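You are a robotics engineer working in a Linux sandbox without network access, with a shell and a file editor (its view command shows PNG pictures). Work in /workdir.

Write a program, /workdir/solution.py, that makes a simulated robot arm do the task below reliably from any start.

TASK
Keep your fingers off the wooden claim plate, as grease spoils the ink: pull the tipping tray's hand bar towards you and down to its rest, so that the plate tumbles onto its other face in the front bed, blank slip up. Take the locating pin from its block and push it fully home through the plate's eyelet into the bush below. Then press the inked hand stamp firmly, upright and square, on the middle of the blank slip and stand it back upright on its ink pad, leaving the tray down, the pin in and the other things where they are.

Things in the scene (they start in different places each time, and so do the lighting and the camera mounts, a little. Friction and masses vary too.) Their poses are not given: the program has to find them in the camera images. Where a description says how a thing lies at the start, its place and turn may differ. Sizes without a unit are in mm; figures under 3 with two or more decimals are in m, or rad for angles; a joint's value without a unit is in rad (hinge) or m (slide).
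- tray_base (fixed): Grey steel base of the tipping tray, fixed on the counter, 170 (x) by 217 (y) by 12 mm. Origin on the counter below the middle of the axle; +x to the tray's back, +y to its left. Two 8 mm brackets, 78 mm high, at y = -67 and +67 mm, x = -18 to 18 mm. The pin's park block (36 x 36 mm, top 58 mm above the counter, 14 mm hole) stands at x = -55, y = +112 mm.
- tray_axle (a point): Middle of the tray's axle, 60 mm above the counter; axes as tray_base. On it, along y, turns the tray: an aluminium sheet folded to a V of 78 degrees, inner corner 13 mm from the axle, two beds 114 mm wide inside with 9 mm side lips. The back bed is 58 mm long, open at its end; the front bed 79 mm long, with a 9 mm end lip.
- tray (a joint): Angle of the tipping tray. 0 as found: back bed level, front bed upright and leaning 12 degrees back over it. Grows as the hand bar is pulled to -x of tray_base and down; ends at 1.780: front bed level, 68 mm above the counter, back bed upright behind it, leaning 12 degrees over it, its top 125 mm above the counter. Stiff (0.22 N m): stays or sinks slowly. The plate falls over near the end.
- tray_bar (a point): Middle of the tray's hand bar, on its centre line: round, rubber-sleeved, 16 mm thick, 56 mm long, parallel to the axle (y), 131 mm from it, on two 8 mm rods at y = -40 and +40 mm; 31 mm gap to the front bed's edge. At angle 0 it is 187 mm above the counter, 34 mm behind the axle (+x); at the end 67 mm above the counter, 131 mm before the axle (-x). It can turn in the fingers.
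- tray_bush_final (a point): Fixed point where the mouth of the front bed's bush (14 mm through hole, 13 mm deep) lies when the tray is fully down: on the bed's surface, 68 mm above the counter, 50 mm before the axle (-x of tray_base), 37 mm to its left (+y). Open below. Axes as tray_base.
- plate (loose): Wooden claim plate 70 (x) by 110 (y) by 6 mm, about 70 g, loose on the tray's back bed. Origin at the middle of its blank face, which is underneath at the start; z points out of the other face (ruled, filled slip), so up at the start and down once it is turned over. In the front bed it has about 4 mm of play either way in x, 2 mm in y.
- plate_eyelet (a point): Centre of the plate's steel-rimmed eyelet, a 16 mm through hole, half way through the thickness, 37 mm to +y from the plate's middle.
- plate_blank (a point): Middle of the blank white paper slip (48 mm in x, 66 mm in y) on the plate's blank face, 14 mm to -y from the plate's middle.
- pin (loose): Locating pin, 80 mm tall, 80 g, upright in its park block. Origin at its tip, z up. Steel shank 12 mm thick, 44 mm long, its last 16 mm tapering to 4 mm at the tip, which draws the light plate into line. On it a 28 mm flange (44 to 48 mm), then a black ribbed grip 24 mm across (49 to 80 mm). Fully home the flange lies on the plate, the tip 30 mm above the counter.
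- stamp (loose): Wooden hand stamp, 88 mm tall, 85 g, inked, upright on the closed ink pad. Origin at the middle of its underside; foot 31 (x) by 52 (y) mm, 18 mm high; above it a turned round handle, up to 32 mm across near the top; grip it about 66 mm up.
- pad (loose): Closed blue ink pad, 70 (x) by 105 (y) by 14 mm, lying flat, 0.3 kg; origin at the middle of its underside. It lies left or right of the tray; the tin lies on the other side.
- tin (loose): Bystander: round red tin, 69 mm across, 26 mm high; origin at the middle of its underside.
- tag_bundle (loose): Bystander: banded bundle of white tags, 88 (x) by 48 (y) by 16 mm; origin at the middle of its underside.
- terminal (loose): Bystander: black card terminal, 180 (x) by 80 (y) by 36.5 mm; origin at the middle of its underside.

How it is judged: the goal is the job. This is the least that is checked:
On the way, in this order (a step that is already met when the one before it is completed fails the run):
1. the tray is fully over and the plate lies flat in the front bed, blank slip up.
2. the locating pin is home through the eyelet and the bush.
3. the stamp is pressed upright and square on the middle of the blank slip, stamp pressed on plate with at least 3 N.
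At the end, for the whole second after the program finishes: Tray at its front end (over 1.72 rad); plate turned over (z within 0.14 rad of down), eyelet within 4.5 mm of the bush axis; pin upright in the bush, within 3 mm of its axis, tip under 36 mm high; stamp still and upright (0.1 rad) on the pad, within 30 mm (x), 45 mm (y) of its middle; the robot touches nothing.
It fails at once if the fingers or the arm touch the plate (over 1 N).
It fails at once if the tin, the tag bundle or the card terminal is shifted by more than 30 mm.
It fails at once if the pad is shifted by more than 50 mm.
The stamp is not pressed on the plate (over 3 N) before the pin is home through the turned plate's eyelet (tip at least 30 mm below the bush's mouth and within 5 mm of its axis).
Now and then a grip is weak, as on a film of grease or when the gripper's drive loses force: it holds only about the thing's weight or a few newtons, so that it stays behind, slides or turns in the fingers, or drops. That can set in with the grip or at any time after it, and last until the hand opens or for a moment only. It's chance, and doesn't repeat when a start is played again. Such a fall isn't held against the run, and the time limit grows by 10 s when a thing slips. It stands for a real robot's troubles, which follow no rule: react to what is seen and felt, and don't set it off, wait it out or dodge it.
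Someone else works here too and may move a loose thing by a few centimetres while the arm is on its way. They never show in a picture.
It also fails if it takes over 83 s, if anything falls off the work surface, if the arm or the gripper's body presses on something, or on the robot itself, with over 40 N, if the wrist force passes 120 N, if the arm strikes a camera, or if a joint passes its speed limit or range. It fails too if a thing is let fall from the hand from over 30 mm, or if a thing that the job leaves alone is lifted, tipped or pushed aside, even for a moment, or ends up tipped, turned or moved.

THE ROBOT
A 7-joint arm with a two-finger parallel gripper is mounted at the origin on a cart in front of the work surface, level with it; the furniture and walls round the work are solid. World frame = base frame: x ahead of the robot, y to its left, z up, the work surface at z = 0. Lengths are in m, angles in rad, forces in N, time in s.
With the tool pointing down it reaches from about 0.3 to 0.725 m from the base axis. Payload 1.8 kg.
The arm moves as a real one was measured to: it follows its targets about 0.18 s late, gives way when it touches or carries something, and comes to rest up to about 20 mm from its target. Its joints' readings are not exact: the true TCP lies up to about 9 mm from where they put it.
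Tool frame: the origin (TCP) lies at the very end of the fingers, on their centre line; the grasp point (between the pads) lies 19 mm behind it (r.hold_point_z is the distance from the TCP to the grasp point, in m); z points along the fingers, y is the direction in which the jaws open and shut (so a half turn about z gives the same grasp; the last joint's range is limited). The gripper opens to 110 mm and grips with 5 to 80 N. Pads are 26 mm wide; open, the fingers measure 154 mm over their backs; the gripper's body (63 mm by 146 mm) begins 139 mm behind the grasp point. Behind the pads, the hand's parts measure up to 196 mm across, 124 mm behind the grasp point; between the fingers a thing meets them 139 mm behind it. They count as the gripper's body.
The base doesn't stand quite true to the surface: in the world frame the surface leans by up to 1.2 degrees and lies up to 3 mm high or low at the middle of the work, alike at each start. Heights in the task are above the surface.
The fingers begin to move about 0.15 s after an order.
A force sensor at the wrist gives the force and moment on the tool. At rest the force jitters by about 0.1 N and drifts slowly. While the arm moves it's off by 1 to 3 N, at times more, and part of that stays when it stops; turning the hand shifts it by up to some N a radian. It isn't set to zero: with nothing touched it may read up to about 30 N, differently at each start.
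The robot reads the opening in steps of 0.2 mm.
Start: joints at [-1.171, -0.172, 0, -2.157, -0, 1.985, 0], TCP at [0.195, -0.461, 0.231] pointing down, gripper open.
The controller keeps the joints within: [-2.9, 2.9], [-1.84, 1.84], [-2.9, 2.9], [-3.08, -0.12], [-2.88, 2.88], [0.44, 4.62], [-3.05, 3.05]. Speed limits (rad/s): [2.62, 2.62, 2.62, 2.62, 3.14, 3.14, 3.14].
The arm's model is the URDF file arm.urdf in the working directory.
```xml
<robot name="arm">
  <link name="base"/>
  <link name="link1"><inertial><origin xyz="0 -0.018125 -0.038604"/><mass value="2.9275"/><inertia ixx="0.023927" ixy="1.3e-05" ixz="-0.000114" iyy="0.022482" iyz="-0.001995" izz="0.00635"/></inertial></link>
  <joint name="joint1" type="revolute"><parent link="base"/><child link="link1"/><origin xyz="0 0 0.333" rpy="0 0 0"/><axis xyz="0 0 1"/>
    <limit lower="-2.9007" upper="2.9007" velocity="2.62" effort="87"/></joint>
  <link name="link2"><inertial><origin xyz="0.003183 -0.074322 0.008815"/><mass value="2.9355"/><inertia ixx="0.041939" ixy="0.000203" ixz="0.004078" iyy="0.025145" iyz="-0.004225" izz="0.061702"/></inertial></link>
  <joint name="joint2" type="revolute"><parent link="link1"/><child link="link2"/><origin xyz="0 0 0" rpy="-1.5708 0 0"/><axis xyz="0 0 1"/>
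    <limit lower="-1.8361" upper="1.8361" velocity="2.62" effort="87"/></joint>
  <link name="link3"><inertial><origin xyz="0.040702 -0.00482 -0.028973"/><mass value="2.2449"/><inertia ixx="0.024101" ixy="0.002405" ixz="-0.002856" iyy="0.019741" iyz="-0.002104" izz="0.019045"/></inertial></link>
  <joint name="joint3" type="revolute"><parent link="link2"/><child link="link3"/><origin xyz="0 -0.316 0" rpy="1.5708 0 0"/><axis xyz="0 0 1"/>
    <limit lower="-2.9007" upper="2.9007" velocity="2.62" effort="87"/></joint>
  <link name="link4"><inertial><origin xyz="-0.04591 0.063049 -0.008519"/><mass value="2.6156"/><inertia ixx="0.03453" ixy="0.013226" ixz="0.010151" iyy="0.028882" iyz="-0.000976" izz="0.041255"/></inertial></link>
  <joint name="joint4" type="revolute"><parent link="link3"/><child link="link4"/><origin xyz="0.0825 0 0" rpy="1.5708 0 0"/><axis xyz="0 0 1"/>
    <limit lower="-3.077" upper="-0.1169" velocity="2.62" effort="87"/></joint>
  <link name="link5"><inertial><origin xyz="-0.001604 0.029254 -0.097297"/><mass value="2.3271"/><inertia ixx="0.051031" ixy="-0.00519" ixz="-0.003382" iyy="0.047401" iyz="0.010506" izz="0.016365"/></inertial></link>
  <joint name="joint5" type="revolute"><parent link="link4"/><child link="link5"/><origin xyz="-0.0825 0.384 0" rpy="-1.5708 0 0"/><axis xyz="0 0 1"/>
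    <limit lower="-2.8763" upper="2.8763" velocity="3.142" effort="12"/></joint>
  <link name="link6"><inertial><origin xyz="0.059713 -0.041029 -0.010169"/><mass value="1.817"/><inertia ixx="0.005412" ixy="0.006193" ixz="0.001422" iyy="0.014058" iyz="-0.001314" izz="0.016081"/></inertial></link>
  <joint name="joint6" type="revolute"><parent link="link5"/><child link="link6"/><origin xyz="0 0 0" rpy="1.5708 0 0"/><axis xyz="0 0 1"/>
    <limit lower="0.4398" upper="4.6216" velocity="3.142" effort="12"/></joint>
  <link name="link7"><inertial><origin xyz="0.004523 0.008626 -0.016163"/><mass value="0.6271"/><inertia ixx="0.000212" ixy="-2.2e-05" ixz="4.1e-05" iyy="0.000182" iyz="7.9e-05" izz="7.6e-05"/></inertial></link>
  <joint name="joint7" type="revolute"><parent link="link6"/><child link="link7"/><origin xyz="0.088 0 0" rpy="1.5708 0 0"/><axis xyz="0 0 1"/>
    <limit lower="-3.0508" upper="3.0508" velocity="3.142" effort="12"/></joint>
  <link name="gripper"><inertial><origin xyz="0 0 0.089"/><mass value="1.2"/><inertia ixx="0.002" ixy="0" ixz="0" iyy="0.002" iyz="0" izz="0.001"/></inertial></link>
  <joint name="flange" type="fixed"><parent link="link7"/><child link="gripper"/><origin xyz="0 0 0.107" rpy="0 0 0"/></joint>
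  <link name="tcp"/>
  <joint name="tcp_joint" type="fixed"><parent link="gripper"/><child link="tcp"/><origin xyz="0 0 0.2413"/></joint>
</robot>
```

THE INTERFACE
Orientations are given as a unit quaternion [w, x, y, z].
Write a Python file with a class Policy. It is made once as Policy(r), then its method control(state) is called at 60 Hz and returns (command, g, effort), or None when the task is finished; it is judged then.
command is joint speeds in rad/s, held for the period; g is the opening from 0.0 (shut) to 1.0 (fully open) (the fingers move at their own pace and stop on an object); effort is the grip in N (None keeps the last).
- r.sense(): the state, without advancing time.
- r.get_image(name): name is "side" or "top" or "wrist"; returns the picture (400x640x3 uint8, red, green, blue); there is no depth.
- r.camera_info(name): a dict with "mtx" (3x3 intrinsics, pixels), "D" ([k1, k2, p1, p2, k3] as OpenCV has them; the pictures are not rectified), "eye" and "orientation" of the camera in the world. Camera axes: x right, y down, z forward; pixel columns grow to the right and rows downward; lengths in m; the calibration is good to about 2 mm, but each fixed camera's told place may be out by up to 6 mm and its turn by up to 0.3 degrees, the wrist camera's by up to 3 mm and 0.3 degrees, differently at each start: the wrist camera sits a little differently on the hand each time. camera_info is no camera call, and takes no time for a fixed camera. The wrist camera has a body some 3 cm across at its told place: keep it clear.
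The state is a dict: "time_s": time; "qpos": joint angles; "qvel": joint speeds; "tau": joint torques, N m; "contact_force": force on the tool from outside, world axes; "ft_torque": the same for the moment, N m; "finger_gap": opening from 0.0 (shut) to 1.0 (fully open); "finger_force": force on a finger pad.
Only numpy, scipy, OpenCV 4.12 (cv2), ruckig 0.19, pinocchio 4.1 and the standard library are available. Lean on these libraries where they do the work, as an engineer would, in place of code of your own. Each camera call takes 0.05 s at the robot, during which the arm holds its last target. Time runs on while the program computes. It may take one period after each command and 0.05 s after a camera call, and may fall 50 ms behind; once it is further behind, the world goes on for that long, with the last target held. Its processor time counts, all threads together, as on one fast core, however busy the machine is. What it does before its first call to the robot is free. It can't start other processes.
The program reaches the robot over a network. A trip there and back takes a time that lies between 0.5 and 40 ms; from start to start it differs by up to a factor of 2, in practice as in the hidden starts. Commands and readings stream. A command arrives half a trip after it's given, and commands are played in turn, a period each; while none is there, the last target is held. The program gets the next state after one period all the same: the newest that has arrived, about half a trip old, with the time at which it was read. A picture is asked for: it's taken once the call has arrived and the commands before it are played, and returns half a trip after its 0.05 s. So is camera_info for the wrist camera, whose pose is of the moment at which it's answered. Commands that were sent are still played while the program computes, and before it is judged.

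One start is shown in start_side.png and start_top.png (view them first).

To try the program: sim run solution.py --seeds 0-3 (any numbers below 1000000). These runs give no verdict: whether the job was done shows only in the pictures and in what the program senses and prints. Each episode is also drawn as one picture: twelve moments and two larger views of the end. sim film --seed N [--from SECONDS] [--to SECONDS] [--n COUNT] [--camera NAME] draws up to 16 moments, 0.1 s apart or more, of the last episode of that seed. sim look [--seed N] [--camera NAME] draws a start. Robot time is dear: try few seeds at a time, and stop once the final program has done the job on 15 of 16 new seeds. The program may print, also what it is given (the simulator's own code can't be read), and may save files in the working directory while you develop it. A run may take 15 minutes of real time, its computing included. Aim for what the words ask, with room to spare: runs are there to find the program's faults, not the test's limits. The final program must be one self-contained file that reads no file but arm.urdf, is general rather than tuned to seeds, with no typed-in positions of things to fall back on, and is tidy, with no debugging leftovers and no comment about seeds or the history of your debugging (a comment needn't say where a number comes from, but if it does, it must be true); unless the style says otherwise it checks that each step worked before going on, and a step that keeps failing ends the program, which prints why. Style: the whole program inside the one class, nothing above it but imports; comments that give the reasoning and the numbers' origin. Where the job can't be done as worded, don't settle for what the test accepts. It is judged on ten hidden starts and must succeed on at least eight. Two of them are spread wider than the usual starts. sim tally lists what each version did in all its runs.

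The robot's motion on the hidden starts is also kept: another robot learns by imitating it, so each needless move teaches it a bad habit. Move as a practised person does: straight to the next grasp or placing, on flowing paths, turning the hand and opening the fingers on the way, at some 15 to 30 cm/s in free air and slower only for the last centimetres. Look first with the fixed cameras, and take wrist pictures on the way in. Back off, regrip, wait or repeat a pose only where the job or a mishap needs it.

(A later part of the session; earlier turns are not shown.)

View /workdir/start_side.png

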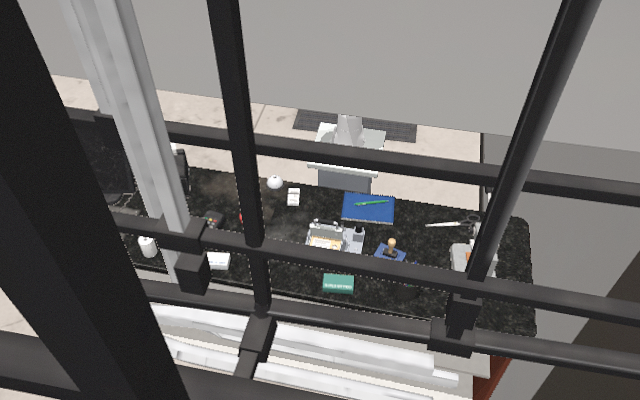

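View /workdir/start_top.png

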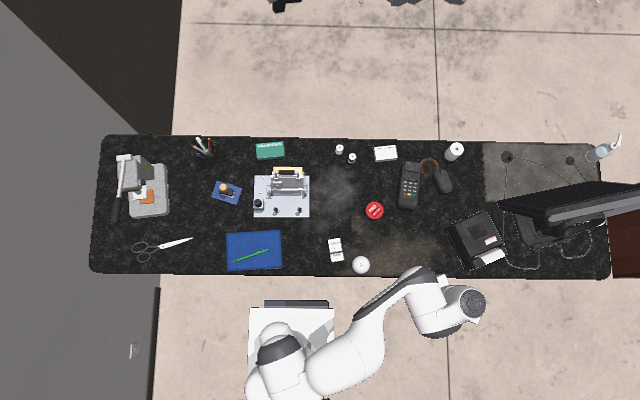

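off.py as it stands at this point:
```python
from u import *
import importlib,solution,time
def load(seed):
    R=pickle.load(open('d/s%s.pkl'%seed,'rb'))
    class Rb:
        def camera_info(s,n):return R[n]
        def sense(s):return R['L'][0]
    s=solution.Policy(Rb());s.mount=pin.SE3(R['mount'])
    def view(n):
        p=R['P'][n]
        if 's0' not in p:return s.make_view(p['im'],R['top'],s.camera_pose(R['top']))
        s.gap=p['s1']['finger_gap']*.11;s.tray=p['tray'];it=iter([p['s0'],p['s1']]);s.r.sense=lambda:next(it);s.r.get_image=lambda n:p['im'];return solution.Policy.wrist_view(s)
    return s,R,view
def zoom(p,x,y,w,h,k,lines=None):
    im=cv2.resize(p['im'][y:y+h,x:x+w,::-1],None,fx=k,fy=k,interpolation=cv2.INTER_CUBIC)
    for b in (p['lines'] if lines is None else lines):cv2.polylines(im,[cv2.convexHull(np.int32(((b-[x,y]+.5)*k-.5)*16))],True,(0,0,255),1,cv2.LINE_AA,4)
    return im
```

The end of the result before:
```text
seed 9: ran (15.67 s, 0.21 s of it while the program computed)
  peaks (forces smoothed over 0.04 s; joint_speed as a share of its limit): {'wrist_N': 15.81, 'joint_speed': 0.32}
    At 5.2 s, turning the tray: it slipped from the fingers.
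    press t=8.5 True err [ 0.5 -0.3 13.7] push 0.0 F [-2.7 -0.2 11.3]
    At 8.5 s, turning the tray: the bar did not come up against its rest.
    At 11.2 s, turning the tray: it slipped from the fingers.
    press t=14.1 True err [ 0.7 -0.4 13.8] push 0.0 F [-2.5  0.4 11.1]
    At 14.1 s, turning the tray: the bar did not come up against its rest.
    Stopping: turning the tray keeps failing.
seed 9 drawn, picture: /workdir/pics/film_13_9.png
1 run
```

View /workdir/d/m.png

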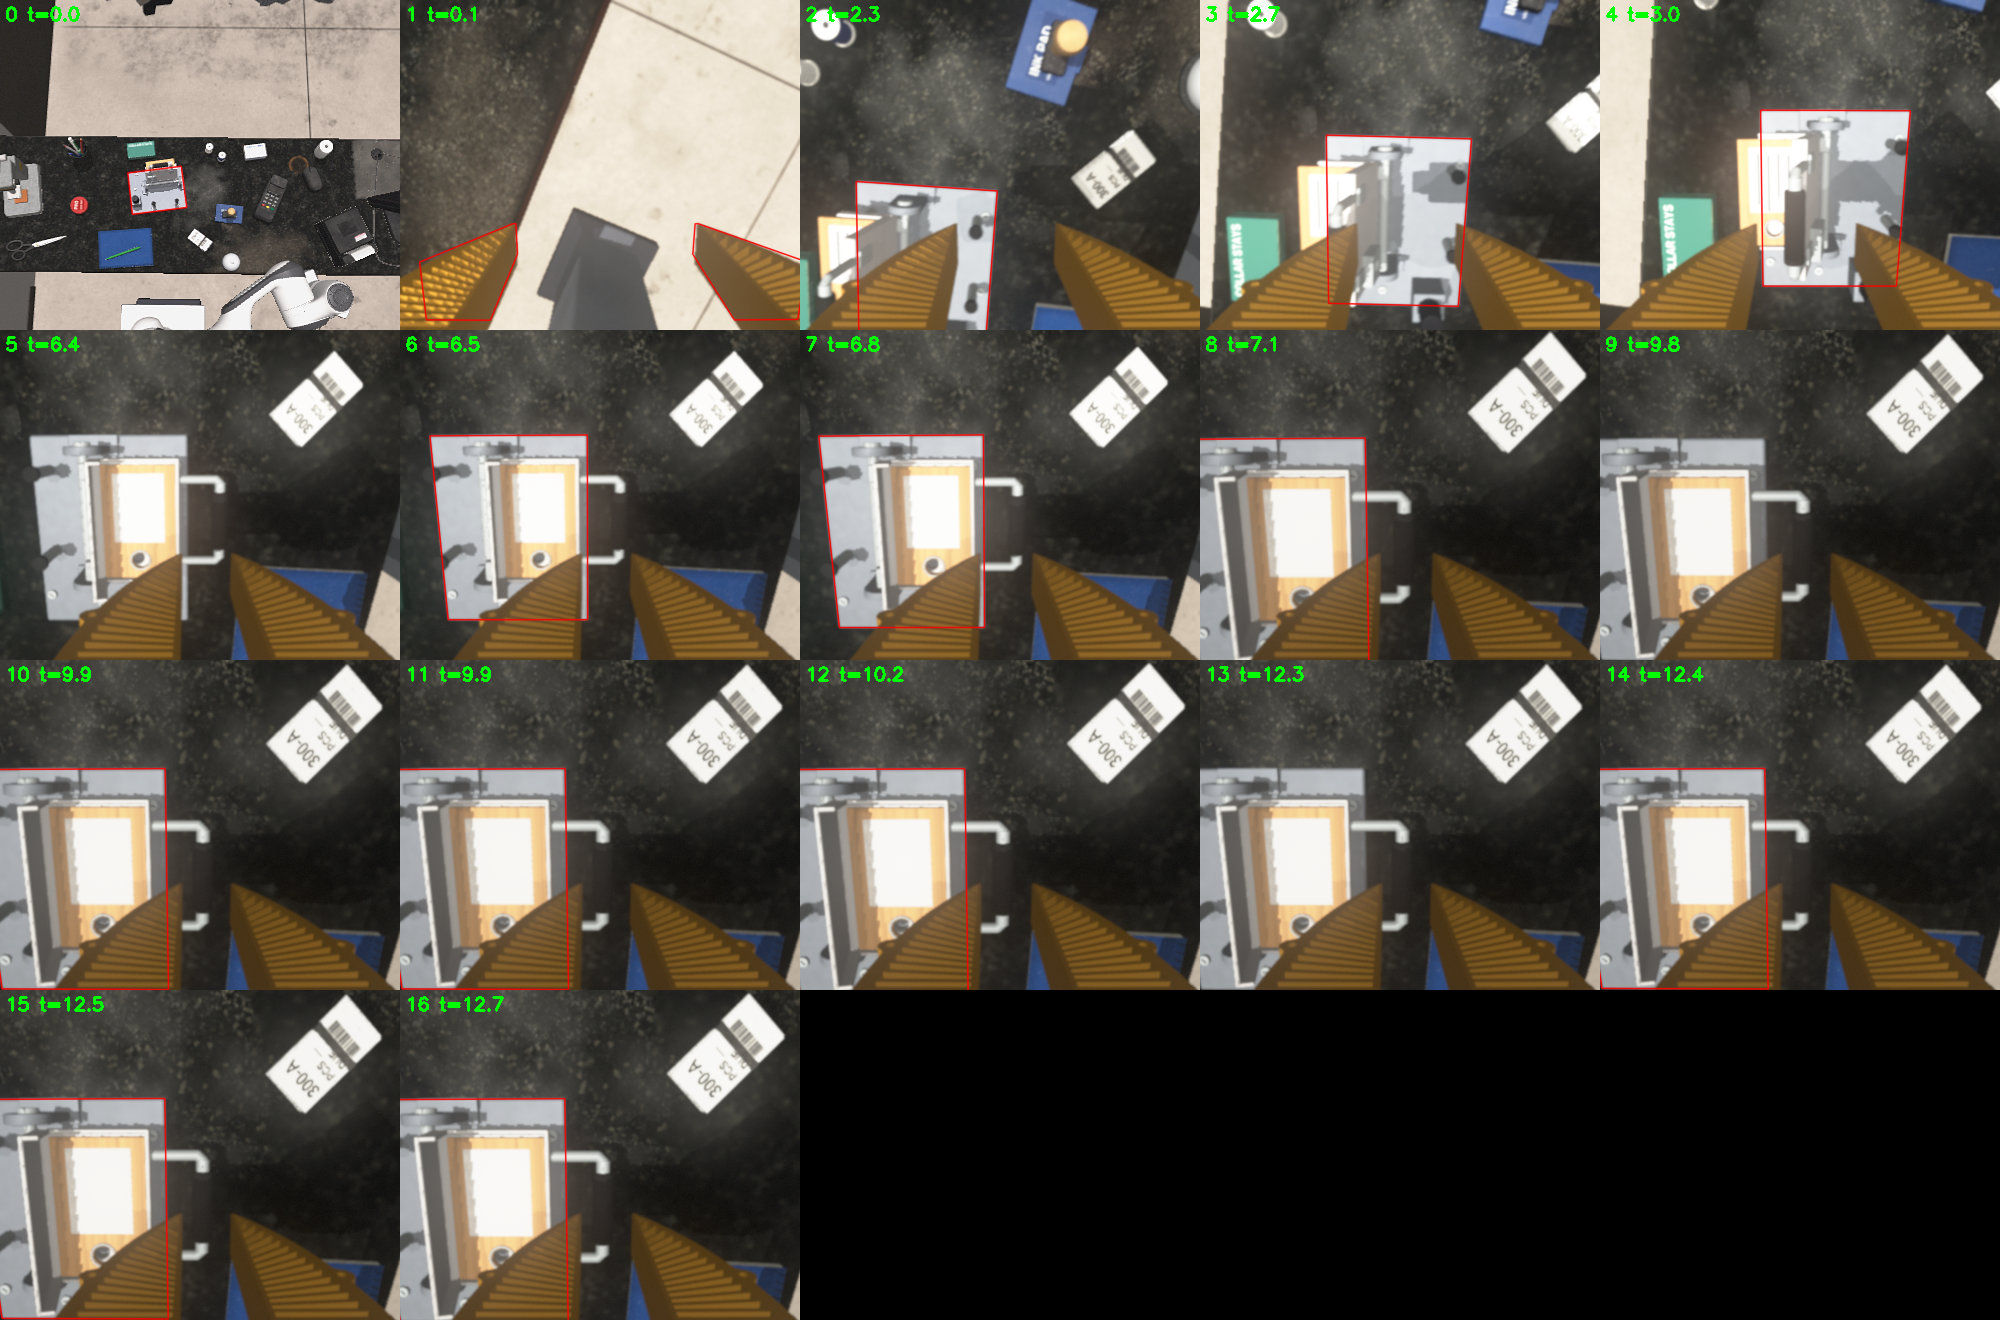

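```bash
cd /workdir; python3 -c "
from off import *
for seed,ns in((9,(4,5,6,7,9,13)),(7,(4,5))):
 s,R,view=load(seed)
 for n in ns:
  v=view(n);A=np.linspace(0,1.9,64);o=[];t=time.time()
  for a in A:
    parts=[(s.swung(s.bar,a),'light',-1)]+[(s.swung(r,a),'light',1) for r in s.rods]
    o.append(s.fit(v,s.tray,parts,[.001]*2+[1e-5]*4,reaches=(3,))[1].sum())
  o=np.array(o);i=np.argsort(-o)[:6];print(n,A[i].round(2),o[i].round(2),time.time()-t)
s,R,view=load(9);v=view(9)
cv2.imwrite('d/m.png',zoom(R['P'][9],180,110,220,200,4,[s.project(v,s.at(s.tray,b)) for b in [s.bar,*s.rods]]))
print([(round(l['time_s'],1),round((l['tcp'][2]-s.tray[2])*1e3)) for l in R['L'][::15]])
"
```

View /workdir/d/m.png

```text
4 [0.   0.69 0.06 0.18 0.21 0.57] [0.82 0.33 0.22 0.19 0.14 0.13] 0.05639839172363281
5 [1.72 1.69 1.66 1.75 1.63 1.78] [1.48 1.46 1.22 1.19 0.86 0.83] 0.06693887710571289
6 [1.72 1.69 1.66 1.75 1.63 1.78] [1.52 1.39 1.33 1.13 0.88 0.85] 0.0700082778930664
7 [1.72 1.75 1.69 1.78 1.66 1.63] [1.48 1.45 1.26 0.86 0.85 0.76] 0.06414365768432617
9 [1.72 1.75 1.69 1.78 1.81 1.66] [1.19 1.14 0.93 0.8  0.71 0.64] 0.0663139820098877
13 [1.72 1.75 1.78 1.81 1.69 1.66] [1.11 0.97 0.89 0.8  0.79 0.73] 0.06819415092468262
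4 [0.   0.69 0.06 0.12 1.81 0.97] [0.58 0.35 0.32 0.3  0.17 0.16] 0.06456518173217773
5 [1.66 0.75 1.57 1.54 1.6  1.69] [0.51 0.48 0.46 0.46 0.45 0.36] 0.06371641159057617
[(0.0, 229), (0.3, 229), (0.6, 227), (0.8, 229), (1.1, 230), (1.4, 231), (1.6, 232), (1.9, 233), (2.1, 234), (2.4, 235), (2.6, 236), (3.0, 230), (3.3, 189), (3.5, 170), (3.8, 171), (4.0, 171), (4.3, 173), (4.5, 176), (4.8, 173), (5.0, 156), (5.3, 128), (5.5, 113), (5.8, 121), (6.0, 163), (6.3, 204), (6.7, 208), (7.0, 152), (7.3, 96), (7.5, 64), (7.8, 59), (8.0, 59), (8.3, 59), (8.5, 59), (8.8, 58), (9.0, 62), (9.3, 66), (9.5, 105), (10.0, 130), (10.3, 103), (10.6, 64), (10.8, 59), (11.1, 59), (11.3, 59), (11.6, 59), (11.8, 65), (12.1, 103), (12.5, 131), (12.8, 107), (13.1, 65), (13.3, 59), (13.6, 59), (13.8, 59), (14.1, 59), (14.3, 59)]
```

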